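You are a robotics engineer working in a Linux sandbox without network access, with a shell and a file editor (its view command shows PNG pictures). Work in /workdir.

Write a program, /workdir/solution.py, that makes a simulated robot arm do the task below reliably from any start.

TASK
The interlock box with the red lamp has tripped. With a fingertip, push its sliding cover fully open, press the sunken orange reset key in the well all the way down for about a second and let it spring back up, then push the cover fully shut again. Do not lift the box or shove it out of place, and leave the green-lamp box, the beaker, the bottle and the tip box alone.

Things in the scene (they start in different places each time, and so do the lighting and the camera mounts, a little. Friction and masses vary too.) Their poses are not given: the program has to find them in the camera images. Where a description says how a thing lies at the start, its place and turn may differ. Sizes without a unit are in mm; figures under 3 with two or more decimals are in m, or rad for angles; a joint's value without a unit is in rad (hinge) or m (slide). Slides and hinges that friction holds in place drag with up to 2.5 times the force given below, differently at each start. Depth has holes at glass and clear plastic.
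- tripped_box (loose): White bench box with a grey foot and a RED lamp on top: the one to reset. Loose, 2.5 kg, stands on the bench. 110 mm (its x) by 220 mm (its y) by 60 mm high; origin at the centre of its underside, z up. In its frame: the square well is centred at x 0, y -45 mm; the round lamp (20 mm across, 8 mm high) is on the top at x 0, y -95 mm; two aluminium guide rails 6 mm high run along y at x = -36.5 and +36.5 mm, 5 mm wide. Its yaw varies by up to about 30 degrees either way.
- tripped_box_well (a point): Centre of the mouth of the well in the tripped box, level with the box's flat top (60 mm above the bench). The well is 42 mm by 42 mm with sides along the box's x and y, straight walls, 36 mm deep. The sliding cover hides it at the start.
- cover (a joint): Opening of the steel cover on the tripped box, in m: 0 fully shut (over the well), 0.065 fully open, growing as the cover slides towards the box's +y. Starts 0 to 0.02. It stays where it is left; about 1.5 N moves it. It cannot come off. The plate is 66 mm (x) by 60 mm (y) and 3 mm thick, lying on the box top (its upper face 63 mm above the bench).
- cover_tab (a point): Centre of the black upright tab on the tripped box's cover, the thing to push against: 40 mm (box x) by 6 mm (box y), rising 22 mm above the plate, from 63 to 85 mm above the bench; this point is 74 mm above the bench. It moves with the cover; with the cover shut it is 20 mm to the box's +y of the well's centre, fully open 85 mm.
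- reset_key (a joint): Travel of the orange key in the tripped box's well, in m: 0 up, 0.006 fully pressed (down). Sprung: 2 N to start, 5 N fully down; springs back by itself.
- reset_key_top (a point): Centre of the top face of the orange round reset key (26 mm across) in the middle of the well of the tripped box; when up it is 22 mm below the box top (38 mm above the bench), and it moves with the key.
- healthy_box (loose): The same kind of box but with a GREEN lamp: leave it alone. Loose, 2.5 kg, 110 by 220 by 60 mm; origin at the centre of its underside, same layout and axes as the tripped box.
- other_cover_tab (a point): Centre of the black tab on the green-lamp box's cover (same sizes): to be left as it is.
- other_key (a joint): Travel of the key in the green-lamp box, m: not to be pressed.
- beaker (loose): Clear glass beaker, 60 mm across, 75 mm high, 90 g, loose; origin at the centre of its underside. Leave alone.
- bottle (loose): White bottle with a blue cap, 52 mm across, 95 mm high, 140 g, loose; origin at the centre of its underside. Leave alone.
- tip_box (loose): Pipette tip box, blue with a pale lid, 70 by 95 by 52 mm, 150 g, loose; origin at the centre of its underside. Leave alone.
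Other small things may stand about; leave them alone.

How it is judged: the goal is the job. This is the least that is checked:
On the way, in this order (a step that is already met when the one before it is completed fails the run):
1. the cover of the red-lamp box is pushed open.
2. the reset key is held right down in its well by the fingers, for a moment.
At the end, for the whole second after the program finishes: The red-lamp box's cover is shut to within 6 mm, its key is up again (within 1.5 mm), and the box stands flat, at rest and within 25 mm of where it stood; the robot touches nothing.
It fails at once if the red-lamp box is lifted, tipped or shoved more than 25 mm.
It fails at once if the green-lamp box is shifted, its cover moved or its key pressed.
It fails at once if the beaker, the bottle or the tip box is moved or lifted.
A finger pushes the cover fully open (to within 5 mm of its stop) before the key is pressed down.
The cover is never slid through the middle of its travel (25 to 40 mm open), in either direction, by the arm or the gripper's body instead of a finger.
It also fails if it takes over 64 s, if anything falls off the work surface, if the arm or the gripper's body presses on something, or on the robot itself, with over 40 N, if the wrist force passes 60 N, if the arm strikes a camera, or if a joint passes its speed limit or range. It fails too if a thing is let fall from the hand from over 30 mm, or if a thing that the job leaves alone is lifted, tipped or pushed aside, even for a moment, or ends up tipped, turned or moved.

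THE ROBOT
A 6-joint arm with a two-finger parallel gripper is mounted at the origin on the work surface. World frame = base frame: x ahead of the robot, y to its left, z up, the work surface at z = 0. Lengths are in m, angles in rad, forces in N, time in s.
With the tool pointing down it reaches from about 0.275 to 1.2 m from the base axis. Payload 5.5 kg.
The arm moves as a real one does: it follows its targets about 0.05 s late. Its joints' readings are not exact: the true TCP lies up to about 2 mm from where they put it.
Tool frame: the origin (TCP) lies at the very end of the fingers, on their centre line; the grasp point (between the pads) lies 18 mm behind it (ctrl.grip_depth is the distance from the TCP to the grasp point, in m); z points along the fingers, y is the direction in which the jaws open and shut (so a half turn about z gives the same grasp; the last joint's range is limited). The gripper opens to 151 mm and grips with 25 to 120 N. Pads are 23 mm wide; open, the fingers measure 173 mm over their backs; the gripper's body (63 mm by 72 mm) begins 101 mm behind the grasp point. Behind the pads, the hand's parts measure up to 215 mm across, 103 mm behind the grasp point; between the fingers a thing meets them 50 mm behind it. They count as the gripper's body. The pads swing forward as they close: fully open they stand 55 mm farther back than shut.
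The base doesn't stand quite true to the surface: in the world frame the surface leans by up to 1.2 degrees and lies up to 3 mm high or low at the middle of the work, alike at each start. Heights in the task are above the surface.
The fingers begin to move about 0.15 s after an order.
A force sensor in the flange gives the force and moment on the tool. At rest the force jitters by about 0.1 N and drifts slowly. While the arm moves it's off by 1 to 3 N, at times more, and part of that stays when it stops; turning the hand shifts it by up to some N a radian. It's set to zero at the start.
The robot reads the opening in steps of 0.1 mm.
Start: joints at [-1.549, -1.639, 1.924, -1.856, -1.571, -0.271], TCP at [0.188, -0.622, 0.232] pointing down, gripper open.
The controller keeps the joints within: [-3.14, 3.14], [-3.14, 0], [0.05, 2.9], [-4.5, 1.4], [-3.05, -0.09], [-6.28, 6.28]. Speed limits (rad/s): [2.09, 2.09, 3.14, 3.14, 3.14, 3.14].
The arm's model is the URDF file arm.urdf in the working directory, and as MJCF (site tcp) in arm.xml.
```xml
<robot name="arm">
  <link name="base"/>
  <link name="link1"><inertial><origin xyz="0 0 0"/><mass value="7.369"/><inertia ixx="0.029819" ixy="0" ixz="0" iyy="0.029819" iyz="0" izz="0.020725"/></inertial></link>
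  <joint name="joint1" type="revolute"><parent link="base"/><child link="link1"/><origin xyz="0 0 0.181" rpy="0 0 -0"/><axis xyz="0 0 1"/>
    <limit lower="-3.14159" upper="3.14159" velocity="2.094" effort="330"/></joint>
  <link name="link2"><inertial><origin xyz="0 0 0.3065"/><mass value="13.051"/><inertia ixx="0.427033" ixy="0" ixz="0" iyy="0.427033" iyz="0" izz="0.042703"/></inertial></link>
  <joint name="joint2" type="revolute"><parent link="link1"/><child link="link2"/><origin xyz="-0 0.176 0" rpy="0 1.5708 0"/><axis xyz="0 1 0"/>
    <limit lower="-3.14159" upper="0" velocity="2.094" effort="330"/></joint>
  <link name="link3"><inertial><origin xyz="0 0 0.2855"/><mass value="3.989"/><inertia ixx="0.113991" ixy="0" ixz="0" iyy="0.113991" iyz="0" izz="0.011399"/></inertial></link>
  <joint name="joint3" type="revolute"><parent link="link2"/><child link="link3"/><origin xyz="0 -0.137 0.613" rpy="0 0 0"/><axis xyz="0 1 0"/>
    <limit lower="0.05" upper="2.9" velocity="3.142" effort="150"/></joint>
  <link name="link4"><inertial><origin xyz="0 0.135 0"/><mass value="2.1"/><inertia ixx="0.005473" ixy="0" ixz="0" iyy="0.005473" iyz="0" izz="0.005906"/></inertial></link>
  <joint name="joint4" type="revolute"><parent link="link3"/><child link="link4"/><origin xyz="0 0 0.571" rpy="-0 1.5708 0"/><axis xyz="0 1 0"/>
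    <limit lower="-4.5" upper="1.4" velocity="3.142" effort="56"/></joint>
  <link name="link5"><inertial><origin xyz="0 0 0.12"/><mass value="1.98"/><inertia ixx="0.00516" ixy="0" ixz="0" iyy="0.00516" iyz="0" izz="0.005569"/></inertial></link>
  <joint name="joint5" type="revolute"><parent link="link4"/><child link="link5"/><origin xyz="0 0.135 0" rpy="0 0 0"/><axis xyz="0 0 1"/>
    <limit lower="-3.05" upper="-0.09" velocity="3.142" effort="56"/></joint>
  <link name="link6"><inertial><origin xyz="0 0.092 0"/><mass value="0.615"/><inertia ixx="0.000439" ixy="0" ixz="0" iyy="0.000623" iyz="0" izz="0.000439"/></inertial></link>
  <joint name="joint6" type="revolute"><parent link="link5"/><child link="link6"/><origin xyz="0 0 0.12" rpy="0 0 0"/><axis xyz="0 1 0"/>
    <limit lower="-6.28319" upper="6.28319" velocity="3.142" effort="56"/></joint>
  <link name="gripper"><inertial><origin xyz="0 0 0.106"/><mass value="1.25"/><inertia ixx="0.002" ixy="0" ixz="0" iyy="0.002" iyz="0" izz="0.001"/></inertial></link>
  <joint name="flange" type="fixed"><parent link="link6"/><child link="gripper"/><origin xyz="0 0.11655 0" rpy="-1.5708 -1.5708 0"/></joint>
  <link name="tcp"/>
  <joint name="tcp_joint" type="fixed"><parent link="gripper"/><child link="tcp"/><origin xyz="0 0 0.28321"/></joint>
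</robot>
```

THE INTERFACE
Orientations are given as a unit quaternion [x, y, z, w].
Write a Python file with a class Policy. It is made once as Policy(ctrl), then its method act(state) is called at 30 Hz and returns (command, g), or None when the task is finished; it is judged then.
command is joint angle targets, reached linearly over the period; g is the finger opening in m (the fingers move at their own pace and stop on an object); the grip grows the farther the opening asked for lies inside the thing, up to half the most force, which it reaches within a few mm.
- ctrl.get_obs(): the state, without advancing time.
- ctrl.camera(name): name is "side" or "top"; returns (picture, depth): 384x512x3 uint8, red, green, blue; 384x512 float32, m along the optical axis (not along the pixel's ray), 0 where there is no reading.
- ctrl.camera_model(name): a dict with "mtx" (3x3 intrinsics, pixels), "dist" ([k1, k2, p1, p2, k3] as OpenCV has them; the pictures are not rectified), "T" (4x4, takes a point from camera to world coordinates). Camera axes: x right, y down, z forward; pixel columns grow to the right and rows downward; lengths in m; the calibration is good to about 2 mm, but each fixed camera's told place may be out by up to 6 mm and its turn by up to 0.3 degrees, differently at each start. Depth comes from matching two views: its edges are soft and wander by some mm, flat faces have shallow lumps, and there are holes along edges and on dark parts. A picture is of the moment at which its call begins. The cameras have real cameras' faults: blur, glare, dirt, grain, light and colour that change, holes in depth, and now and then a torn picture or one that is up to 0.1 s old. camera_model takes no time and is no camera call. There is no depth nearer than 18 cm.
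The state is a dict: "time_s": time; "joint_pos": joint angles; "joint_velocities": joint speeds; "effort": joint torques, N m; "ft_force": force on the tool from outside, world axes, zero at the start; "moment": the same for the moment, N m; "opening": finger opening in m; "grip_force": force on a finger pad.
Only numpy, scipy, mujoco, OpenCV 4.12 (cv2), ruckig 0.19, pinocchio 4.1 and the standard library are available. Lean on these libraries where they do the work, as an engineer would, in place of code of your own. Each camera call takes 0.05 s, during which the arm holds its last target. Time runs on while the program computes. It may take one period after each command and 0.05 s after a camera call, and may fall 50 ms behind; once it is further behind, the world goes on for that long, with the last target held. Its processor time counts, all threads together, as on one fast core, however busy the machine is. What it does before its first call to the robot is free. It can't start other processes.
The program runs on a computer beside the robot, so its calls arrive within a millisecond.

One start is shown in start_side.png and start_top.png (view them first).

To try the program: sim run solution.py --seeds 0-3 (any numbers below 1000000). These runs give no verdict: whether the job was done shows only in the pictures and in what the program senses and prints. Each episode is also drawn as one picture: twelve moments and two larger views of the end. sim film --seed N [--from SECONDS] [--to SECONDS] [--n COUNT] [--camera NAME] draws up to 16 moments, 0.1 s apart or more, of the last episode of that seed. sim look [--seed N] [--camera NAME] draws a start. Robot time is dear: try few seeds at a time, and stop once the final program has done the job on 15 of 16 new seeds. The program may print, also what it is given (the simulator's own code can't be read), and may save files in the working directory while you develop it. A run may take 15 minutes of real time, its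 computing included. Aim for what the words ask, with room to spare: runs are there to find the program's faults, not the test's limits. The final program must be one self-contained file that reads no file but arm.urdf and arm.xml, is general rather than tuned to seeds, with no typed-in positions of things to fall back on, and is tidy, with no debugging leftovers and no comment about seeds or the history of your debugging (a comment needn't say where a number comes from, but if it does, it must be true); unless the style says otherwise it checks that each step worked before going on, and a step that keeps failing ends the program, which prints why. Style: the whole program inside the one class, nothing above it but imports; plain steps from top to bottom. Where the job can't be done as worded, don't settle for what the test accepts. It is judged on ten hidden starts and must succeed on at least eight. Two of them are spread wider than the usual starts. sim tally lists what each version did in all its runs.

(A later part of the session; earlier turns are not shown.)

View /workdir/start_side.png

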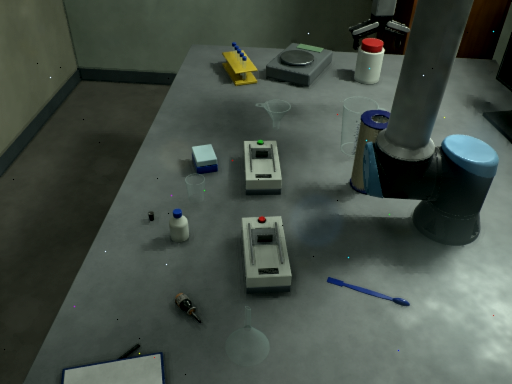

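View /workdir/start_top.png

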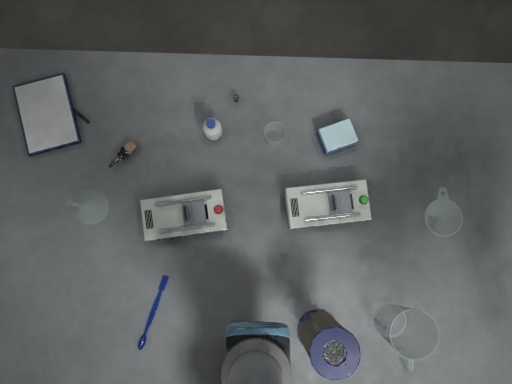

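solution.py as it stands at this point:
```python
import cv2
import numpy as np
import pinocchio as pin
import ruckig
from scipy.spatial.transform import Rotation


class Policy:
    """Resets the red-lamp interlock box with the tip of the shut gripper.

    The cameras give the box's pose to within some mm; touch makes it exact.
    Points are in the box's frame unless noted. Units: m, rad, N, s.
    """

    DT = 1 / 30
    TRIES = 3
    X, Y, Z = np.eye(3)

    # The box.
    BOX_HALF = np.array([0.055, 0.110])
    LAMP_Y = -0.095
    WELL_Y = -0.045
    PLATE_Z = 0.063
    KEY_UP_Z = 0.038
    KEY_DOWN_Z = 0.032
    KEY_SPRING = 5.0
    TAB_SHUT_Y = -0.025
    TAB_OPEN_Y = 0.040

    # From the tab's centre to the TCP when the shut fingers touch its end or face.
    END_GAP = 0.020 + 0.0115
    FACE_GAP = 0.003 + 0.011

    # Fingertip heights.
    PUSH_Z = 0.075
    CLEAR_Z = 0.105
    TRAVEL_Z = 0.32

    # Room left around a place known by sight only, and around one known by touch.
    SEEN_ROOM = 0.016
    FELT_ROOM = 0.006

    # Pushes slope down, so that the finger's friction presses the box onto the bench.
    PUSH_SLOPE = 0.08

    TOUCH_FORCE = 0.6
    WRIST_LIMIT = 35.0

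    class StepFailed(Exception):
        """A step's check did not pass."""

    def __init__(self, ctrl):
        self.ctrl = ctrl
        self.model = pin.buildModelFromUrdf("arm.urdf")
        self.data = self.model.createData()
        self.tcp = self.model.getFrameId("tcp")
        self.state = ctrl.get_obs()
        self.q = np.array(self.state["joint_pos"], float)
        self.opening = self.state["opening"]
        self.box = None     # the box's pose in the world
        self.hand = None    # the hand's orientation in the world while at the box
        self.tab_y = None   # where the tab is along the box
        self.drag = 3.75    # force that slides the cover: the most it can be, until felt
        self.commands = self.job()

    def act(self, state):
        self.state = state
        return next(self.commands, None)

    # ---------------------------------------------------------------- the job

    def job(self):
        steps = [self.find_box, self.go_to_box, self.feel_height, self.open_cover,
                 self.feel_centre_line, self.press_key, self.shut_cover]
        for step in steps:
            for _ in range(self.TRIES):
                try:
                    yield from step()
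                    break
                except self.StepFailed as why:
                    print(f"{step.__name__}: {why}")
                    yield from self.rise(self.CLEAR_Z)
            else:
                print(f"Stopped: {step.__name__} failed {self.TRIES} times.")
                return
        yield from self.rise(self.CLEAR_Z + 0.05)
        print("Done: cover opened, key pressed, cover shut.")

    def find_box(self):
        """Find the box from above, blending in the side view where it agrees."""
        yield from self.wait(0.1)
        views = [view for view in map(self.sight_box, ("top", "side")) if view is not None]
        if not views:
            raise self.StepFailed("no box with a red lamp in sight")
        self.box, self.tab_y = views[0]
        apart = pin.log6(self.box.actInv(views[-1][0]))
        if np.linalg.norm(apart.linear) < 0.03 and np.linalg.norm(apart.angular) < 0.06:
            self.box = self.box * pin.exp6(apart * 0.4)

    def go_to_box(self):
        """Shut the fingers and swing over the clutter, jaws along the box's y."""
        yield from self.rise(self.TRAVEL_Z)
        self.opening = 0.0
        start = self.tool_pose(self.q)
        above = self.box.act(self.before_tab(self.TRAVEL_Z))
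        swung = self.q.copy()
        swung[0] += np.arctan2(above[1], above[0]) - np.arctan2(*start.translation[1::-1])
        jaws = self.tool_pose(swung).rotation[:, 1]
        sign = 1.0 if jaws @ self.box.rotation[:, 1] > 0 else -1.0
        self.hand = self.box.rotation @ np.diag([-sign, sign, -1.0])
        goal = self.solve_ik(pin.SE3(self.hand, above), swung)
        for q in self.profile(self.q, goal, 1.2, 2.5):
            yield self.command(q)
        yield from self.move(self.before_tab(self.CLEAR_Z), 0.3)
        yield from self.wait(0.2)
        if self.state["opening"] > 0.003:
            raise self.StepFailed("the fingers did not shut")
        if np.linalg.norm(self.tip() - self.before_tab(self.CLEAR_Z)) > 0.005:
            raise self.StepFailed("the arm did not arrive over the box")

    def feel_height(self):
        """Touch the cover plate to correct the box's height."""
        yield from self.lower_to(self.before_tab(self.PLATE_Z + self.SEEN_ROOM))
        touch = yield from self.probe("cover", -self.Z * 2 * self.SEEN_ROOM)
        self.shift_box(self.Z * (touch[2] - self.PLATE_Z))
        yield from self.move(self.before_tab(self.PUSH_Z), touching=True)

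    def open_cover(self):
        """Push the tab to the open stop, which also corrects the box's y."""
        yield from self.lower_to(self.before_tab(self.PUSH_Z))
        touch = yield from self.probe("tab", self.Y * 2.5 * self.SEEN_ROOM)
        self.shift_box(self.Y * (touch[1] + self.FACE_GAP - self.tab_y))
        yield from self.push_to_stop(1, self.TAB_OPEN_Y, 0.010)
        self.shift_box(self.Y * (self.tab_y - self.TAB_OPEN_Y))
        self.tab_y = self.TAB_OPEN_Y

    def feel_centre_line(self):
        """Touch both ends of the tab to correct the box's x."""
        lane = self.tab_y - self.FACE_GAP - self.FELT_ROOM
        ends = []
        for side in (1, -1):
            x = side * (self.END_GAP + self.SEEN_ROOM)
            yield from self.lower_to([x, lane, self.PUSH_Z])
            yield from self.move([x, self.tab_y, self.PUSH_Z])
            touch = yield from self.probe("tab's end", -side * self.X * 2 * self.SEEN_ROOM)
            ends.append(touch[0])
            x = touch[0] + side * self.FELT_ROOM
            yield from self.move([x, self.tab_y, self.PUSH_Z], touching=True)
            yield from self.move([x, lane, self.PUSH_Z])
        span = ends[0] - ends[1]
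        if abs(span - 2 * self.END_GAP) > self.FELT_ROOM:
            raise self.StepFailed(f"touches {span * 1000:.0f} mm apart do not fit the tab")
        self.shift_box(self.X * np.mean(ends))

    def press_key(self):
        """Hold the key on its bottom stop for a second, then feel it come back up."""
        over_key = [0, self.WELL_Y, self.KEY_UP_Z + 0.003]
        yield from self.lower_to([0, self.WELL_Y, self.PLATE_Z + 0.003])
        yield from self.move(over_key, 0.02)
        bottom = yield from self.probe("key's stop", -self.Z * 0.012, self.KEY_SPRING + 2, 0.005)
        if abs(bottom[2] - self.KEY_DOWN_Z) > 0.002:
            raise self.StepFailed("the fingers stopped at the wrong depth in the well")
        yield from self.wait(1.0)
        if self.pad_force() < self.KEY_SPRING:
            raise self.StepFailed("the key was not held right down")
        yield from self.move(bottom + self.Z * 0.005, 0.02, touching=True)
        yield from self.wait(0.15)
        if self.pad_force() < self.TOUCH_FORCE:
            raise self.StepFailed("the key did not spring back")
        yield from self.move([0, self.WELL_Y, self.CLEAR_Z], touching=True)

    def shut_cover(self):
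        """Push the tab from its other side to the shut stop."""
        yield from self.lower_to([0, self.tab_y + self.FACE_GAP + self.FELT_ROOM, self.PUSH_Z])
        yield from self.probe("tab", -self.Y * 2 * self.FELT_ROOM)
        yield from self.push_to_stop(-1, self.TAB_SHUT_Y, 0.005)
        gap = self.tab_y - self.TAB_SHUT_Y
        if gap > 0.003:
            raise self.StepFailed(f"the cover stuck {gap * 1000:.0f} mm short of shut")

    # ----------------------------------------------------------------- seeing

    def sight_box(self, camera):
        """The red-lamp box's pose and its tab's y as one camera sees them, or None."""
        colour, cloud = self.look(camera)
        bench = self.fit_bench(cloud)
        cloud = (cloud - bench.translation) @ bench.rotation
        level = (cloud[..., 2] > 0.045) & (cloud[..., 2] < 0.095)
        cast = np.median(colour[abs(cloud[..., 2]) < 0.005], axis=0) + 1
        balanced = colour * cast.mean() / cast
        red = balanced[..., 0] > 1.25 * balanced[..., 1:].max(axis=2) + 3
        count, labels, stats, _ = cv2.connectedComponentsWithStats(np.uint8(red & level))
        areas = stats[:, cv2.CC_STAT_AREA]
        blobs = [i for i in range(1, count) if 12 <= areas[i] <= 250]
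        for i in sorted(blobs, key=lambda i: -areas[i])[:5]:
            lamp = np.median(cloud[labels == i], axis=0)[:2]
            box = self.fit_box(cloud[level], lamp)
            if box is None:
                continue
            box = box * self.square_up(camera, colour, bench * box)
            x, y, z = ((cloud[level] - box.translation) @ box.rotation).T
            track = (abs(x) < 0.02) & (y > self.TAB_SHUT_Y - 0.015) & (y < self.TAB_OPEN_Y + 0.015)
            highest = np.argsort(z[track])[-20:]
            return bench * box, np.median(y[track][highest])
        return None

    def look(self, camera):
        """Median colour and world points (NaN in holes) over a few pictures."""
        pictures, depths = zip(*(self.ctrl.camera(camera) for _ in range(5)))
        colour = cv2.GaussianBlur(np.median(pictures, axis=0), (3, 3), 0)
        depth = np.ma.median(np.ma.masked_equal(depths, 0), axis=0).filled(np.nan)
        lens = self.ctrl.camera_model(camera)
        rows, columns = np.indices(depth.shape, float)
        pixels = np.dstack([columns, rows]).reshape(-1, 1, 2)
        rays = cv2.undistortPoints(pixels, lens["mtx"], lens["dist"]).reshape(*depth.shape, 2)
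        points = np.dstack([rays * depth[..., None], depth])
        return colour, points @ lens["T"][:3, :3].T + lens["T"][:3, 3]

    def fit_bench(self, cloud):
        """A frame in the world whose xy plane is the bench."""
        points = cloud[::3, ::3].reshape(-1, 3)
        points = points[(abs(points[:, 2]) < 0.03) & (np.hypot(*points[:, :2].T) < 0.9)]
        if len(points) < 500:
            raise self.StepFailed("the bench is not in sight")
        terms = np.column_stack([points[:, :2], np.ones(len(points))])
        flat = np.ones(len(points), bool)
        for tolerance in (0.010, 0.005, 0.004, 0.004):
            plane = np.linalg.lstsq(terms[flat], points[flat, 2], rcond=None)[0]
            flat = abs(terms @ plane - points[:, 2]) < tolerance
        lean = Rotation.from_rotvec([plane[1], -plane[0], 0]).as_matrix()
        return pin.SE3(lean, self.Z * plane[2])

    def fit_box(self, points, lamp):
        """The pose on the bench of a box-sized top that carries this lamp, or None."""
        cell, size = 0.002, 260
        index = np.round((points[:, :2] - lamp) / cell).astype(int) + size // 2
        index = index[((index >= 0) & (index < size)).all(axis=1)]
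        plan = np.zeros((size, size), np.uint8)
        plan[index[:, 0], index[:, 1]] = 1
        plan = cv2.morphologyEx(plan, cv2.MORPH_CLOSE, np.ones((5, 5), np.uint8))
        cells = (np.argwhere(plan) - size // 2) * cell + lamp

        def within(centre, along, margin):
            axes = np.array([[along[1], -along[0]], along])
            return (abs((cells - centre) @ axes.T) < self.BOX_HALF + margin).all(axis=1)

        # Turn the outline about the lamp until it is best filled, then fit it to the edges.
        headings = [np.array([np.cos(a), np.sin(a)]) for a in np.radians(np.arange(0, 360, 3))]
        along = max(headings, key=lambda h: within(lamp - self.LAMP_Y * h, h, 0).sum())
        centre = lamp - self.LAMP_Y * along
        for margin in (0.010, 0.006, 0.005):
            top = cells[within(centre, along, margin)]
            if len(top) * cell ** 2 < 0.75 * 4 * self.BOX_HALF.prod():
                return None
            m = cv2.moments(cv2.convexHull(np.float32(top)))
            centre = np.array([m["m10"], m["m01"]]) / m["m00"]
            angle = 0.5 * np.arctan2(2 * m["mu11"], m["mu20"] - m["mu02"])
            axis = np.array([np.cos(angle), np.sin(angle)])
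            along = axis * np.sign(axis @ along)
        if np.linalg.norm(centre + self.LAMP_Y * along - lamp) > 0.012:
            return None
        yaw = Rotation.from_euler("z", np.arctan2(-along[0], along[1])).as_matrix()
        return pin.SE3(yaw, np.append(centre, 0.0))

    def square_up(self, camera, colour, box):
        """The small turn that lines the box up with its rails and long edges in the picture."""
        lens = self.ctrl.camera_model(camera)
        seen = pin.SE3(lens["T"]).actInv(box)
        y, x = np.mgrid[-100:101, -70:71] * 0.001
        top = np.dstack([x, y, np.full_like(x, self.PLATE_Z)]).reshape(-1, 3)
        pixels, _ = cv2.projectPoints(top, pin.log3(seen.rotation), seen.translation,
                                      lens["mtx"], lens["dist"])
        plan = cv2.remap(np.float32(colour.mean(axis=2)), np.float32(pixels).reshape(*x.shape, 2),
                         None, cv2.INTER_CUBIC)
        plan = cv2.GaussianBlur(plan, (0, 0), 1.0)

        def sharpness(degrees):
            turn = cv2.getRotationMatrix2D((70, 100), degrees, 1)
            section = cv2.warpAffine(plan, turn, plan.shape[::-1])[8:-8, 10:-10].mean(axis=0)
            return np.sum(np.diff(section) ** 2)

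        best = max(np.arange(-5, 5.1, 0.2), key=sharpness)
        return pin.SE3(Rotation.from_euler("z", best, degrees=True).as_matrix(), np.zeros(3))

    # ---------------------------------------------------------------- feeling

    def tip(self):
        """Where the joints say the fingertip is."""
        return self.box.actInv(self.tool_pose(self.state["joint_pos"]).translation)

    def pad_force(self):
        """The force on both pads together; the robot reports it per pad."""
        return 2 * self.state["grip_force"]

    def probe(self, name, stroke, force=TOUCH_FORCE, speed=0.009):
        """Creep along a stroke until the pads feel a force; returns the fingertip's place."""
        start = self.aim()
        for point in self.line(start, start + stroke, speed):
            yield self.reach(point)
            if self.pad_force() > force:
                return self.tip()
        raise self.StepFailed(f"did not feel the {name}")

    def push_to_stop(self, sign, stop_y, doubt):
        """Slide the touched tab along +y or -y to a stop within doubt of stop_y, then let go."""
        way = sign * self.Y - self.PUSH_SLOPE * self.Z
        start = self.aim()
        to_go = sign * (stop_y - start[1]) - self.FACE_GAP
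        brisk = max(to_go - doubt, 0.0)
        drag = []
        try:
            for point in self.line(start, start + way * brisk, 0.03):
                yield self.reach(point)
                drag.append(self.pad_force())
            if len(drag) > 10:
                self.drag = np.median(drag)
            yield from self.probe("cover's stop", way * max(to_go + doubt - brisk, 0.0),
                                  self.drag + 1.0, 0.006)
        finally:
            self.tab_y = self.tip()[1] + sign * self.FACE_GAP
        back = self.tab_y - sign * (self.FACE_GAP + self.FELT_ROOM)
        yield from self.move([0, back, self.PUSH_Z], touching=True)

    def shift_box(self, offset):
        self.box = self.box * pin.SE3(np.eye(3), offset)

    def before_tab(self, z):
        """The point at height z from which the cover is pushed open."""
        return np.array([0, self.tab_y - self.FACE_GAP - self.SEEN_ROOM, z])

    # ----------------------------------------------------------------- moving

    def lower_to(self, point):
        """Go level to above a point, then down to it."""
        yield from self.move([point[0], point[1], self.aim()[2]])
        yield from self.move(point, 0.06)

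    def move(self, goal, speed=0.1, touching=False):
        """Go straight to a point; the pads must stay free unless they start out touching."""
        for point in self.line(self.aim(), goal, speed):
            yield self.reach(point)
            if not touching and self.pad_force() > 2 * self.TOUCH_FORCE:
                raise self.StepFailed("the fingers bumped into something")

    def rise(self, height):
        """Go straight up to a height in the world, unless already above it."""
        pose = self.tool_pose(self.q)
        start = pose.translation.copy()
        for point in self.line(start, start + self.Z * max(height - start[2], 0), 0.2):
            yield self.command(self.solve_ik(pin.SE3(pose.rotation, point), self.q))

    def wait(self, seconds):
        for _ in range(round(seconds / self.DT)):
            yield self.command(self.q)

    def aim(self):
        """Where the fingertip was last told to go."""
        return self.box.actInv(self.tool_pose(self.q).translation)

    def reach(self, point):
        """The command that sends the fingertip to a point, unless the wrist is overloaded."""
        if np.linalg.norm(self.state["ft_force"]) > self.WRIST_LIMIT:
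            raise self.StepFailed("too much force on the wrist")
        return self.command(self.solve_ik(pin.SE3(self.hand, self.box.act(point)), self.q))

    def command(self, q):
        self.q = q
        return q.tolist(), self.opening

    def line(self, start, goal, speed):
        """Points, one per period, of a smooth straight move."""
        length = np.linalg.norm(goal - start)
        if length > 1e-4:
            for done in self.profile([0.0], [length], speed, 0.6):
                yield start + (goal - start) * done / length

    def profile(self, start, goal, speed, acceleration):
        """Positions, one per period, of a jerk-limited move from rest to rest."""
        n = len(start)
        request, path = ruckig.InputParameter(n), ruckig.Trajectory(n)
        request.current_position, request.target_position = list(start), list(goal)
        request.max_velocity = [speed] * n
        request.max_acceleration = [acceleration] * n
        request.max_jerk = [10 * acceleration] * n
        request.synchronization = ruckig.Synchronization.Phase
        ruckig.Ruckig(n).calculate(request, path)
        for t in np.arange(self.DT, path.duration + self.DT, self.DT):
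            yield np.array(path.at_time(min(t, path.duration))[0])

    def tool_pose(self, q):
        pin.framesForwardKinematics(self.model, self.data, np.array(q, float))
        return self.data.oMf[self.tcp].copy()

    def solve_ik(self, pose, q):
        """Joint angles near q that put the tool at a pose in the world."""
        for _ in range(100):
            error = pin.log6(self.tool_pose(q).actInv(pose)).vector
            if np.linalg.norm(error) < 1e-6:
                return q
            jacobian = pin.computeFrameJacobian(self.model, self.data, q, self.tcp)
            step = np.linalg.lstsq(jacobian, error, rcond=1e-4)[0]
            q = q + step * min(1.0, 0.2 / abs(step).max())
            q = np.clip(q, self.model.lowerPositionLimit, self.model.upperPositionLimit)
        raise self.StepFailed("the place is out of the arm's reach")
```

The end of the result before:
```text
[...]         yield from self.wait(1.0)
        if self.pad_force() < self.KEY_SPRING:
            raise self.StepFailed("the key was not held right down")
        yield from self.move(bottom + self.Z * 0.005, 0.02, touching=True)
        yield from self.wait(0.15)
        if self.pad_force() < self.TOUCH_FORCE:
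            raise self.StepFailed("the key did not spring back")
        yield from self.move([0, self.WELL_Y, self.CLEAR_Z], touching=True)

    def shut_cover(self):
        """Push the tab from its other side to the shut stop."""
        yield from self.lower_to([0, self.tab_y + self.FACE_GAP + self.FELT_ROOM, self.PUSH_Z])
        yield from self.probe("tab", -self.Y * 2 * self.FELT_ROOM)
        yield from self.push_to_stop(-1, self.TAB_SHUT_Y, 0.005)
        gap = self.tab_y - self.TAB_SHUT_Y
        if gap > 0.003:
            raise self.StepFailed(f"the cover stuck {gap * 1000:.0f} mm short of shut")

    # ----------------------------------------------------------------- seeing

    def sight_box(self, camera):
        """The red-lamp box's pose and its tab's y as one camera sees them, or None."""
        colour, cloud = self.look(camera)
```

```bash
cd /workdir; sed -i 's/touch makes it exact/touch refines it/' solution.py; sim run solution.py --seeds 100-105
```

```text
seed 100: ran (38.31 s, 0.21 s of it while the program computed)
  peaks (forces smoothed over 0.04 s; joint_speed as a share of its limit): {'wrist_N': 15.18, 'joint_speed': 0.58}
  printed:
    Done: cover opened, key pressed, cover shut.
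seed 101: ran (37.01 s, 0.21 s of it while the program computed)
  peaks (forces smoothed over 0.04 s; joint_speed as a share of its limit): {'wrist_N': 12.64, 'joint_speed': 0.55}
  printed:
    Done: cover opened, key pressed, cover shut.
seed 102: ran (37.97 s, 0.17 s of it while the program computed)
  peaks (forces smoothed over 0.04 s; joint_speed as a share of its limit): {'wrist_N': 16.69, 'joint_speed': 0.58}
  printed:
    Done: cover opened, key pressed, cover shut.
seed 103: ran (36.48 s, 0.22 s of it while the program computed)
  peaks (forces smoothed over 0.04 s; joint_speed as a share of its limit): {'wrist_N': 11.86, 'joint_speed': 0.38}
  printed:
    Done: cover opened, key pressed, cover shut.
seed 104: ran (37.25 s, 0.15 s of it while the program computed)
  peaks (forces smoothed over 0.04 s; joint_speed as a share of its limit): {'wrist_N': 12.84, 'joint_speed': 0.58}
  printed:
    Done: cover opened, key pressed, cover shut.
seed 105: ran (37.01 s, 0.14 s of it while the program computed)
  peaks (forces smoothed over 0.04 s; joint_speed as a share of its limit): {'wrist_N': 14.87, 'joint_speed': 0.58}
  printed:
    Done: cover opened, key pressed, cover shut.
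seed 100 drawn, picture: /workdir/pics/film_23_100.png
seed 101 drawn, picture: /workdir/pics/film_23_101.png
seed 102 drawn, picture: /workdir/pics/film_23_102.png
seed 103 drawn, picture: /workdir/pics/film_23_103.png
seed 104 drawn, picture: /workdir/pics/film_23_104.png
seed 105 drawn, picture: /workdir/pics/film_23_105.png
6 run
```

```bash
cd /workdir; cat > ends.py <<'E'
import cv2,sys,glob,numpy as np
t=[]
for s in sys.argv[1:]:
    a=cv2.imread(glob.glob(f'pics/film_*_{s}.png')[0])
    f,l=a[:225,:300],a[450:675,900:]
    d=np.clip(cv2.absdiff(f,l).astype(int)*4,0,255).astype(np.uint8)
    r=lambda x:cv2.resize(x,(320,330),interpolation=cv2.INTER_CUBIC)
    im=np.hstack([r(f[45:205,75:230]),r(d[45:205,75:230]),r(a[765:1085,750:1060])]);cv2.putText(im,s,(5,20),0,.7,(0,255,255),2);t.append(im)
cv2.imwrite('m.png',np.vstack([np.hstack(t[i:i+2]) for i in range(0,len(t),2)]))
E
python3 ends.py 100 101 102 103 104 105
```

View /workdir/m.png

View /workdir/pics/film_23_103.png

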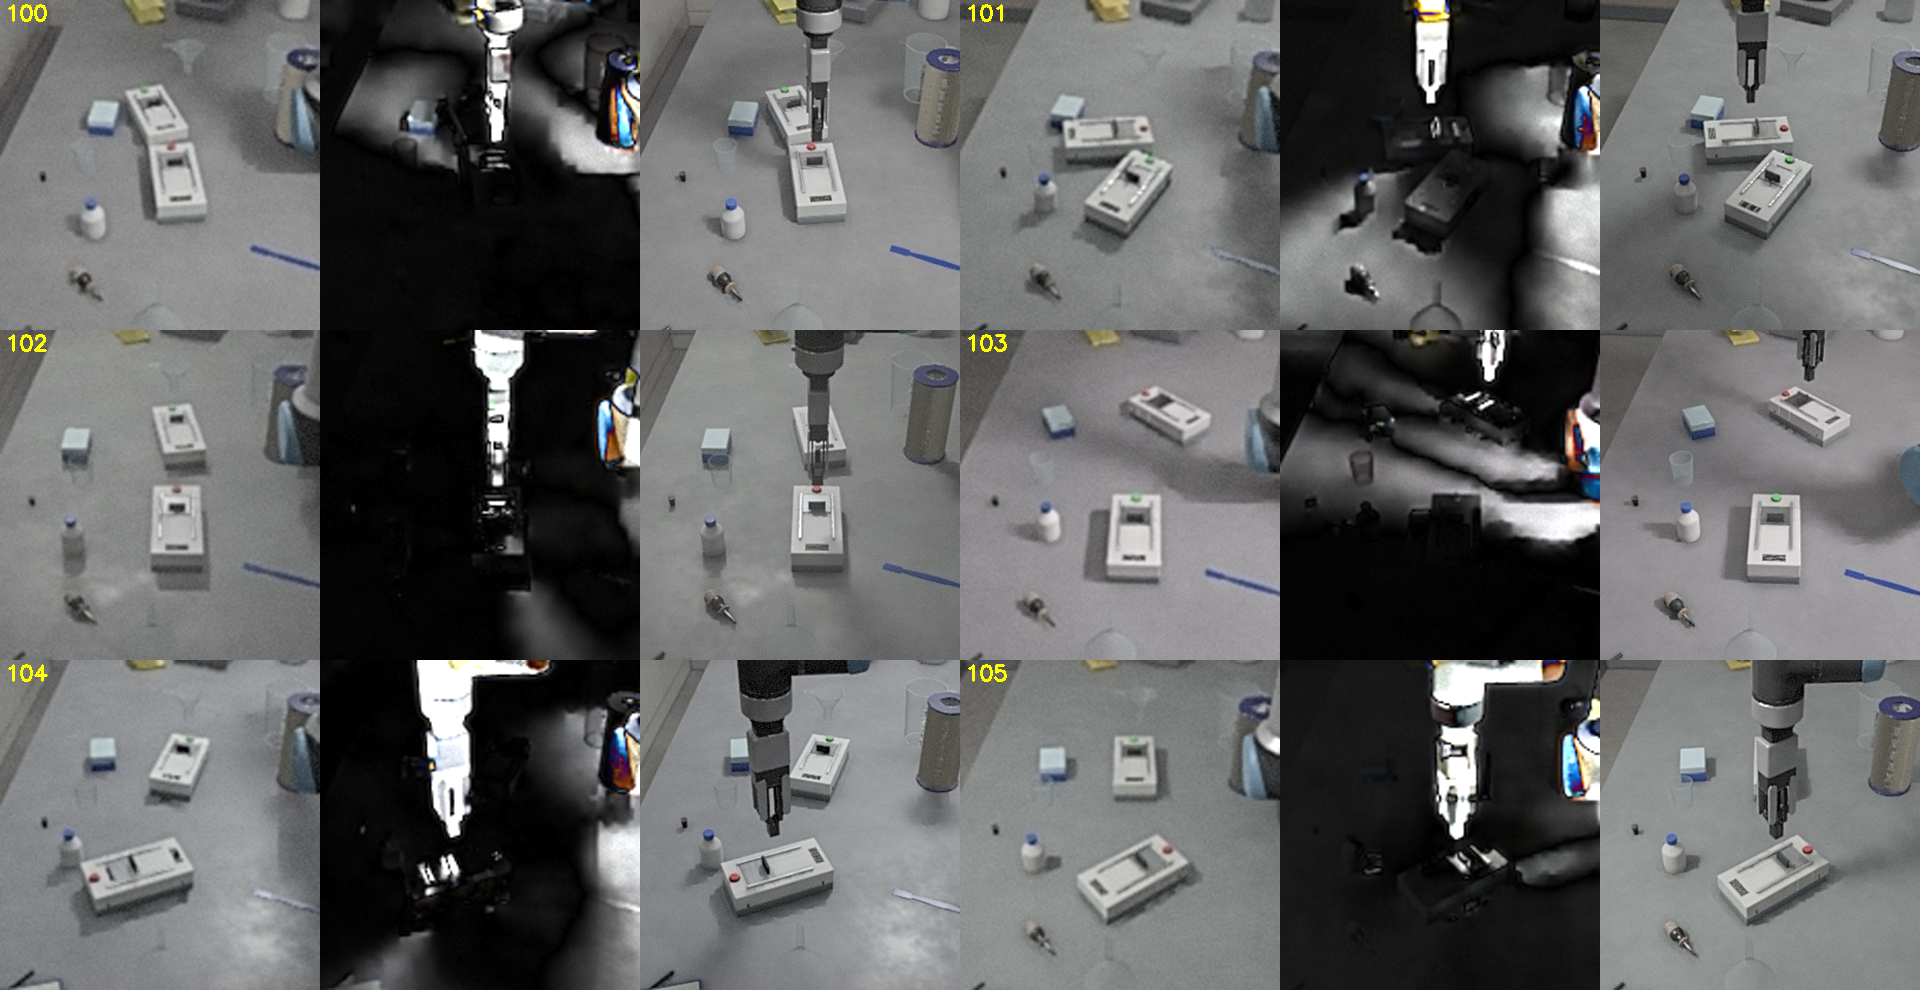

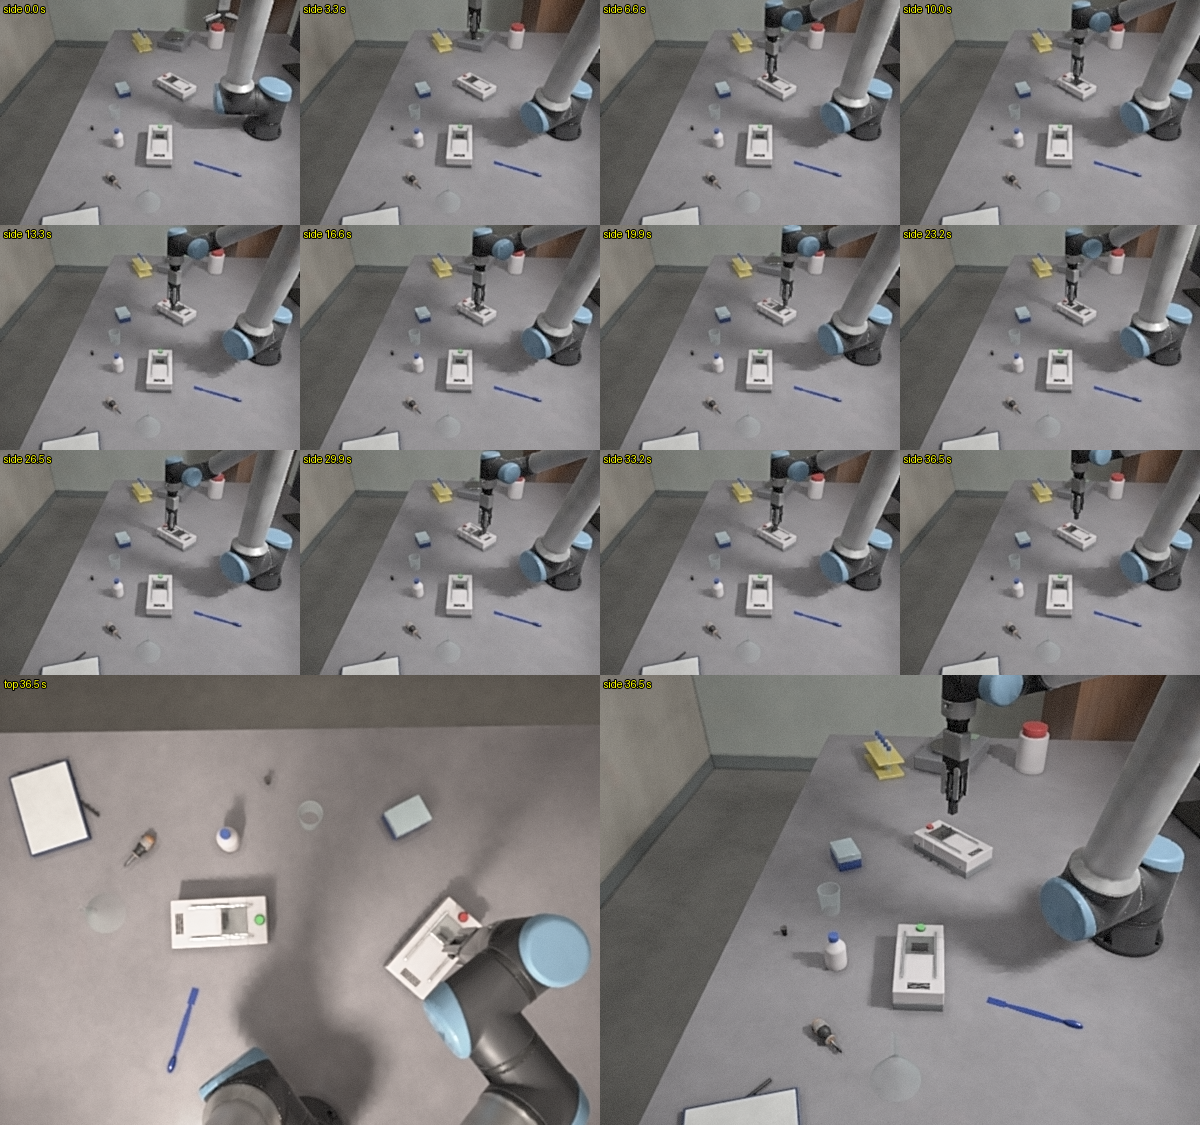

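```bash
cd /workdir; sim run solution.py --seeds 106-110 | grep -v drawn; sim run solution.py --seeds 111-115 | grep -v drawn; python3 ends.py $(seq 106 115); sim tally; grep -n "note\|seed" solution.py
```

View /workdir/m.png

```text
seed 106: ran (36.98 s, 0.17 s of it while the program computed)
  peaks (forces smoothed over 0.04 s; joint_speed as a share of its limit): {'wrist_N': 13.43, 'joint_speed': 0.58}
  printed:
    Done: cover opened, key pressed, cover shut.
seed 107: ran (37.49 s, 0.23 s of it while the program computed)
  peaks (forces smoothed over 0.04 s; joint_speed as a share of its limit): {'wrist_N': 17.31, 'joint_speed': 0.58}
  printed:
    Done: cover opened, key pressed, cover shut.
seed 108: ran (37.94 s, 0.14 s of it while the program computed)
  peaks (forces smoothed over 0.04 s; joint_speed as a share of its limit): {'wrist_N': 14.66, 'joint_speed': 0.57}
  printed:
    Done: cover opened, key pressed, cover shut.
seed 109: ran (36.32 s, 0.12 s of it while the program computed)
  peaks (forces smoothed over 0.04 s; joint_speed as a share of its limit): {'wrist_N': 11.5, 'joint_speed': 0.4}
  printed:
    Done: cover opened, key pressed, cover shut.
seed 110: ran (38.18 s, 0.14 s of it while the program computed)
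  peaks (forces smoothed over 0.04 s; joint_speed as a share of its limit): {'wrist_N': 13.07, 'joint_speed': 0.38}
  printed:
    Done: cover opened, key pressed, cover shut.
5 run
seed 111: ran (37.53 s, 0.19 s of it while the program computed)
  peaks (forces smoothed over 0.04 s; joint_speed as a share of its limit): {'wrist_N': 16.13, 'joint_speed': 0.58}
  printed:
    Done: cover opened, key pressed, cover shut.
seed 112: ran (37.45 s, 0.22 s of it while the program computed)
  peaks (forces smoothed over 0.04 s; joint_speed as a share of its limit): {'wrist_N': 15.03, 'joint_speed': 0.58}
  printed:
    Done: cover opened, key pressed, cover shut.
seed 113: ran (36.47 s, 0.2 s of it while the program computed)
  peaks (forces smoothed over 0.04 s; joint_speed as a share of its limit): {'wrist_N': 11.94, 'joint_speed': 0.58}
  printed:
    Done: cover opened, key pressed, cover shut.
seed 114: ran (37.3 s, 0.2 s of it while the program computed)
  peaks (forces smoothed over 0.04 s; joint_speed as a share of its limit): {'wrist_N': 15.9, 'joint_speed': 0.58}
  printed:
    Done: cover opened, key pressed, cover shut.
seed 115: ran (37.71 s, 0.14 s of it while the program computed)
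  peaks (forces smoothed over 0.04 s; joint_speed as a share of its limit): {'wrist_N': 12.59, 'joint_speed': 0.38}
  printed:
    Done: cover opened, key pressed, cover shut.
5 run
version 1, grab.py: 10 runs, on seeds 0-9; peak wrist force 0 N, highest fall 0 mm, largest shift of a thing to be left alone 0 mm
version 2, dev.py: 1 runs, on seeds 0; peak wrist force 14 N, highest fall 0 mm, largest shift of a thing to be left alone 7 mm
version 3, dev.py: 3 runs, on seeds 0-2; peak wrist force 0 N, highest fall 0 mm, largest shift of a thing to be left alone 0 mm
version 4, dev.py: 3 runs, on seeds 0-2; peak wrist force 16 N, highest fall 0 mm, largest shift of a thing to be left alone 0 mm
version 5, solution.py as it stands: 16 runs, on seeds 100-115; peak wrist force 17 N, highest fall 0 mm, largest shift of a thing to be left alone 0 mm
12:    Points are in the box's frame unless noted. Units: m, rad, N, s.
```

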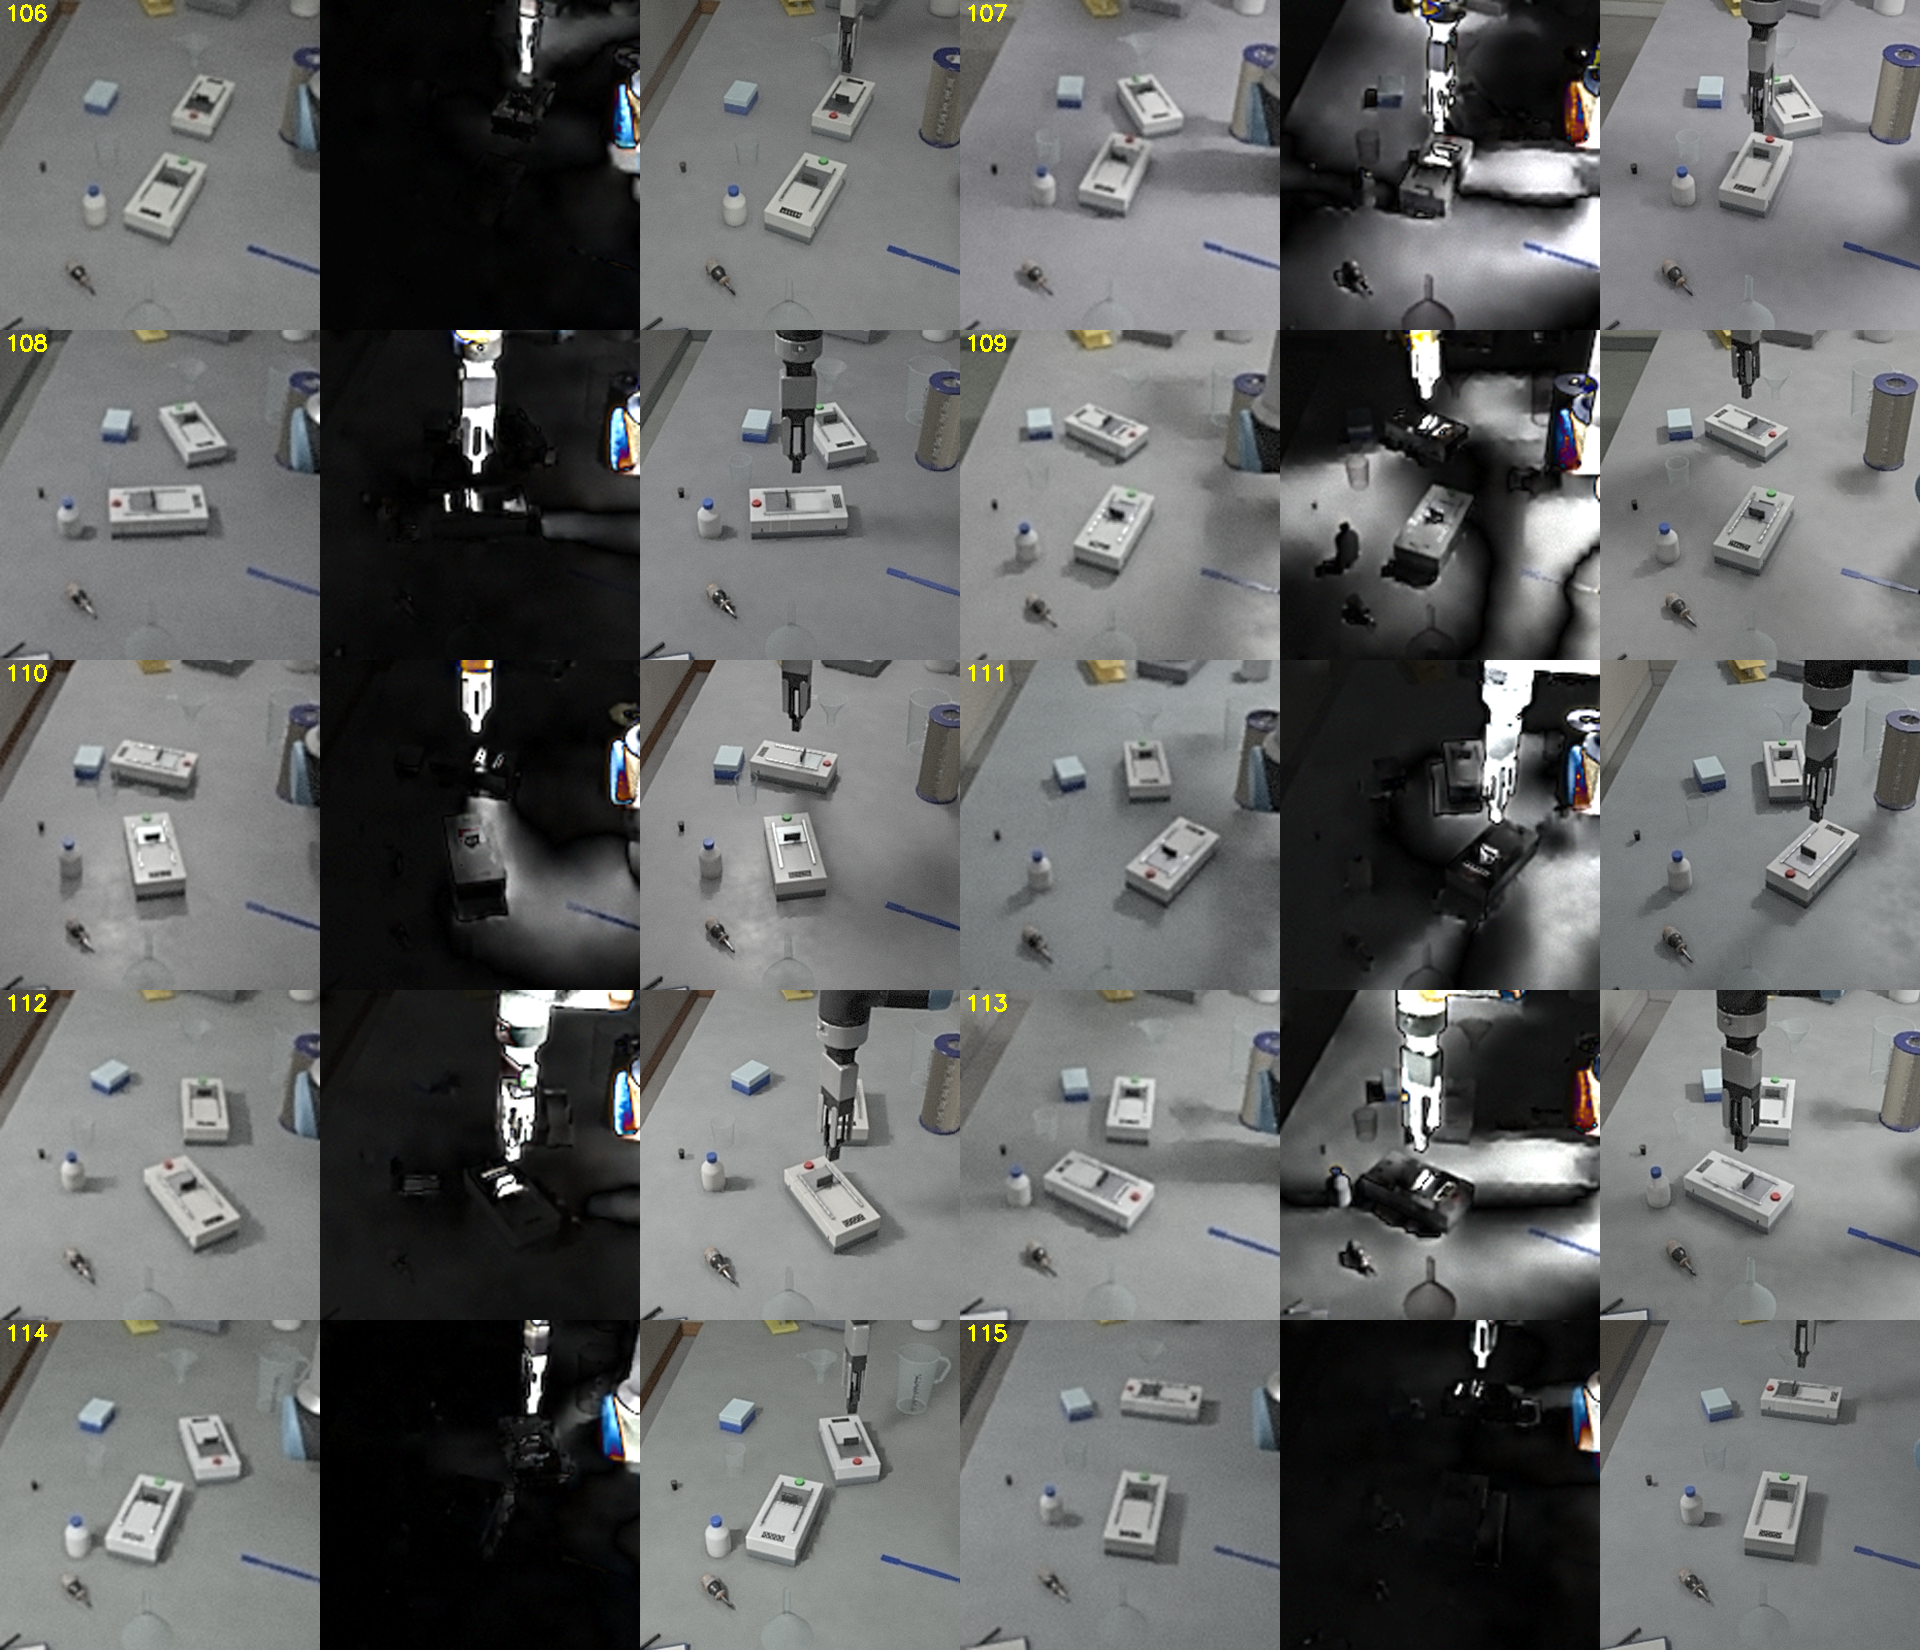

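```bash
cd /workdir; sim tally | tail -1; sed -n '183,$p' solution.py
```

```text
version 5, solution.py as it stands: 16 runs, on seeds 100-115; peak wrist force 17 N, highest fall 0 mm, largest shift of a thing to be left alone 0 mm
    def sight_box(self, camera):
        """The red-lamp box's pose and its tab's y as one camera sees them, or None."""
        colour, cloud = self.look(camera)
        bench = self.fit_bench(cloud)
        cloud = (cloud - bench.translation) @ bench.rotation
        level = (cloud[..., 2] > 0.045) & (cloud[..., 2] < 0.095)
        cast = np.median(colour[abs(cloud[..., 2]) < 0.005], axis=0) + 1
        balanced = colour * cast.mean() / cast
        red = balanced[..., 0] > 1.25 * balanced[..., 1:].max(axis=2) + 3
        count, labels, stats, _ = cv2.connectedComponentsWithStats(np.uint8(red & level))
        areas = stats[:, cv2.CC_STAT_AREA]
        blobs = [i for i in range(1, count) if 12 <= areas[i] <= 250]
        for i in sorted(blobs, key=lambda i: -areas[i])[:5]:
            lamp = np.median(cloud[labels == i], axis=0)[:2]
            box = self.fit_box(cloud[level], lamp)
            if box is None:
                continue
            box = box * self.square_up(camera, colour, bench * box)
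            x, y, z = ((cloud[level] - box.translation) @ box.rotation).T
            track = (abs(x) < 0.02) & (y > self.TAB_SHUT_Y - 0.015) & (y < self.TAB_OPEN_Y + 0.015)
            highest = np.argsort(z[track])[-20:]
            return bench * box, np.median(y[track][highest])
        return None

    def look(self, camera):
        """Median colour and world points (NaN in holes) over a few pictures."""
        pictures, depths = zip(*(self.ctrl.camera(camera) for _ in range(5)))
        colour = cv2.GaussianBlur(np.median(pictures, axis=0), (3, 3), 0)
        depth = np.ma.median(np.ma.masked_equal(depths, 0), axis=0).filled(np.nan)
        lens = self.ctrl.camera_model(camera)
        rows, columns = np.indices(depth.shape, float)
        pixels = np.dstack([columns, rows]).reshape(-1, 1, 2)
        rays = cv2.undistortPoints(pixels, lens["mtx"], lens["dist"]).reshape(*depth.shape, 2)
        points = np.dstack([rays * depth[..., None], depth])
        return colour, points @ lens["T"][:3, :3].T + lens["T"][:3, 3]

    def fit_bench(self, cloud):
        """A frame in the world whose xy plane is the bench."""
        points = cloud[::3, ::3].reshape(-1, 3)
        points = points[(abs(points[:, 2]) < 0.03) & (np.hypot(*points[:, :2].T) < 0.9)]
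        if len(points) < 500:
            raise self.StepFailed("the bench is not in sight")
        terms = np.column_stack([points[:, :2], np.ones(len(points))])
        flat = np.ones(len(points), bool)
        for tolerance in (0.010, 0.005, 0.004, 0.004):
            plane = np.linalg.lstsq(terms[flat], points[flat, 2], rcond=None)[0]
            flat = abs(terms @ plane - points[:, 2]) < tolerance
        lean = Rotation.from_rotvec([plane[1], -plane[0], 0]).as_matrix()
        return pin.SE3(lean, self.Z * plane[2])

    def fit_box(self, points, lamp):
        """The pose on the bench of a box-sized top that carries this lamp, or None."""
        cell, size = 0.002, 260
        index = np.round((points[:, :2] - lamp) / cell).astype(int) + size // 2
        index = index[((index >= 0) & (index < size)).all(axis=1)]
        plan = np.zeros((size, size), np.uint8)
        plan[index[:, 0], index[:, 1]] = 1
        plan = cv2.morphologyEx(plan, cv2.MORPH_CLOSE, np.ones((5, 5), np.uint8))
        cells = (np.argwhere(plan) - size // 2) * cell + lamp

        def within(centre, along, margin):
            axes = np.array([[along[1], -along[0]], along])
            return (abs((cells - centre) @ axes.T) < self.BOX_HALF + margin).all(axis=1)

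        # Turn the outline about the lamp until it is best filled, then fit it to the edges.
        headings = [np.array([np.cos(a), np.sin(a)]) for a in np.radians(np.arange(0, 360, 3))]
        along = max(headings, key=lambda h: within(lamp - self.LAMP_Y * h, h, 0).sum())
        centre = lamp - self.LAMP_Y * along
        for margin in (0.010, 0.006, 0.005):
            top = cells[within(centre, along, margin)]
            if len(top) * cell ** 2 < 0.75 * 4 * self.BOX_HALF.prod():
                return None
            m = cv2.moments(cv2.convexHull(np.float32(top)))
            centre = np.array([m["m10"], m["m01"]]) / m["m00"]
            angle = 0.5 * np.arctan2(2 * m["mu11"], m["mu20"] - m["mu02"])
            axis = np.array([np.cos(angle), np.sin(angle)])
            along = axis * np.sign(axis @ along)
        if np.linalg.norm(centre + self.LAMP_Y * along - lamp) > 0.012:
            return None
        yaw = Rotation.from_euler("z", np.arctan2(-along[0], along[1])).as_matrix()
        return pin.SE3(yaw, np.append(centre, 0.0))

    def square_up(self, camera, colour, box):
        """The small turn that lines the box up with its rails and long edges in the picture."""
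        lens = self.ctrl.camera_model(camera)
        seen = pin.SE3(lens["T"]).actInv(box)
        y, x = np.mgrid[-100:101, -70:71] * 0.001
        top = np.dstack([x, y, np.full_like(x, self.PLATE_Z)]).reshape(-1, 3)
        pixels, _ = cv2.projectPoints(top, pin.log3(seen.rotation), seen.translation,
                                      lens["mtx"], lens["dist"])
        plan = cv2.remap(np.float32(colour.mean(axis=2)), np.float32(pixels).reshape(*x.shape, 2),
                         None, cv2.INTER_CUBIC)
        plan = cv2.GaussianBlur(plan, (0, 0), 1.0)

        def sharpness(degrees):
            turn = cv2.getRotationMatrix2D((70, 100), degrees, 1)
            section = cv2.warpAffine(plan, turn, plan.shape[::-1])[8:-8, 10:-10].mean(axis=0)
            return np.sum(np.diff(section) ** 2)

        best = max(np.arange(-5, 5.1, 0.2), key=sharpness)
        return pin.SE3(Rotation.from_euler("z", best, degrees=True).as_matrix(), np.zeros(3))

    # ---------------------------------------------------------------- feeling

    def tip(self):
        """Where the joints say the fingertip is."""
        return self.box.actInv(self.tool_pose(self.state["joint_pos"]).translation)

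    def pad_force(self):
        """The force on both pads together; the robot reports it per pad."""
        return 2 * self.state["grip_force"]

    def probe(self, name, stroke, force=TOUCH_FORCE, speed=0.009):
        """Creep along a stroke until the pads feel a force; returns the fingertip's place."""
        start = self.aim()
        for point in self.line(start, start + stroke, speed):
            yield self.reach(point)
            if self.pad_force() > force:
                return self.tip()
        raise self.StepFailed(f"did not feel the {name}")

    def push_to_stop(self, sign, stop_y, doubt):
        """Slide the touched tab along +y or -y to a stop within doubt of stop_y, then let go."""
        way = sign * self.Y - self.PUSH_SLOPE * self.Z
        start = self.aim()
        to_go = sign * (stop_y - start[1]) - self.FACE_GAP
        brisk = max(to_go - doubt, 0.0)
        drag = []
        try:
            for point in self.line(start, start + way * brisk, 0.03):
                yield self.reach(point)
                drag.append(self.pad_force())
            if len(drag) > 10:
                self.drag = np.median(drag)
            yield from self.probe("cover's stop", way * max(to_go + doubt - brisk, 0.0),
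                                  self.drag + 1.0, 0.006)
        finally:
            self.tab_y = self.tip()[1] + sign * self.FACE_GAP
        back = self.tab_y - sign * (self.FACE_GAP + self.FELT_ROOM)
        yield from self.move([0, back, self.PUSH_Z], touching=True)

    def shift_box(self, offset):
        self.box = self.box * pin.SE3(np.eye(3), offset)

    def before_tab(self, z):
        """The point at height z from which the cover is pushed open."""
        return np.array([0, self.tab_y - self.FACE_GAP - self.SEEN_ROOM, z])

    # ----------------------------------------------------------------- moving

    def lower_to(self, point):
        """Go level to above a point, then down to it."""
        yield from self.move([point[0], point[1], self.aim()[2]])
        yield from self.move(point, 0.06)

    def move(self, goal, speed=0.1, touching=False):
        """Go straight to a point; the pads must stay free unless they start out touching."""
        for point in self.line(self.aim(), goal, speed):
            yield self.reach(point)
            if not touching and self.pad_force() > 2 * self.TOUCH_FORCE:
                raise self.StepFailed("the fingers bumped into something")

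    def rise(self, height):
        """Go straight up to a height in the world, unless already above it."""
        pose = self.tool_pose(self.q)
        start = pose.translation.copy()
        for point in self.line(start, start + self.Z * max(height - start[2], 0), 0.2):
            yield self.command(self.solve_ik(pin.SE3(pose.rotation, point), self.q))

    def wait(self, seconds):
        for _ in range(round(seconds / self.DT)):
            yield self.command(self.q)

    def aim(self):
        """Where the fingertip was last told to go."""
        return self.box.actInv(self.tool_pose(self.q).translation)

    def reach(self, point):
        """The command that sends the fingertip to a point, unless the wrist is overloaded."""
        if np.linalg.norm(self.state["ft_force"]) > self.WRIST_LIMIT:
            raise self.StepFailed("too much force on the wrist")
        return self.command(self.solve_ik(pin.SE3(self.hand, self.box.act(point)), self.q))

    def command(self, q):
        self.q = q
        return q.tolist(), self.opening

    def line(self, start, goal, speed):
        """Points, one per period, of a smooth straight move."""
        length = np.linalg.norm(goal - start)
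        if length > 1e-4:
            for done in self.profile([0.0], [length], speed, 0.6):
                yield start + (goal - start) * done / length

    def profile(self, start, goal, speed, acceleration):
        """Positions, one per period, of a jerk-limited move from rest to rest."""
        n = len(start)
        request, path = ruckig.InputParameter(n), ruckig.Trajectory(n)
        request.current_position, request.target_position = list(start), list(goal)
        request.max_velocity = [speed] * n
        request.max_acceleration = [acceleration] * n
        request.max_jerk = [10 * acceleration] * n
        request.synchronization = ruckig.Synchronization.Phase
        ruckig.Ruckig(n).calculate(request, path)
        for t in np.arange(self.DT, path.duration + self.DT, self.DT):
            yield np.array(path.at_time(min(t, path.duration))[0])

    def tool_pose(self, q):
        pin.framesForwardKinematics(self.model, self.data, np.array(q, float))
        return self.data.oMf[self.tcp].copy()

    def solve_ik(self, pose, q):
        """Joint angles near q that put the tool at a pose in the world."""
        for _ in range(100):
            error = pin.log6(self.tool_pose(q).actInv(pose)).vector
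            if np.linalg.norm(error) < 1e-6:
                return q
            jacobian = pin.computeFrameJacobian(self.model, self.data, q, self.tcp)
            step = np.linalg.lstsq(jacobian, error, rcond=1e-4)[0]
            q = q + step * min(1.0, 0.2 / abs(step).max())
            q = np.clip(q, self.model.lowerPositionLimit, self.model.upperPositionLimit)
        raise self.StepFailed("the place is out of the arm's reach")
```

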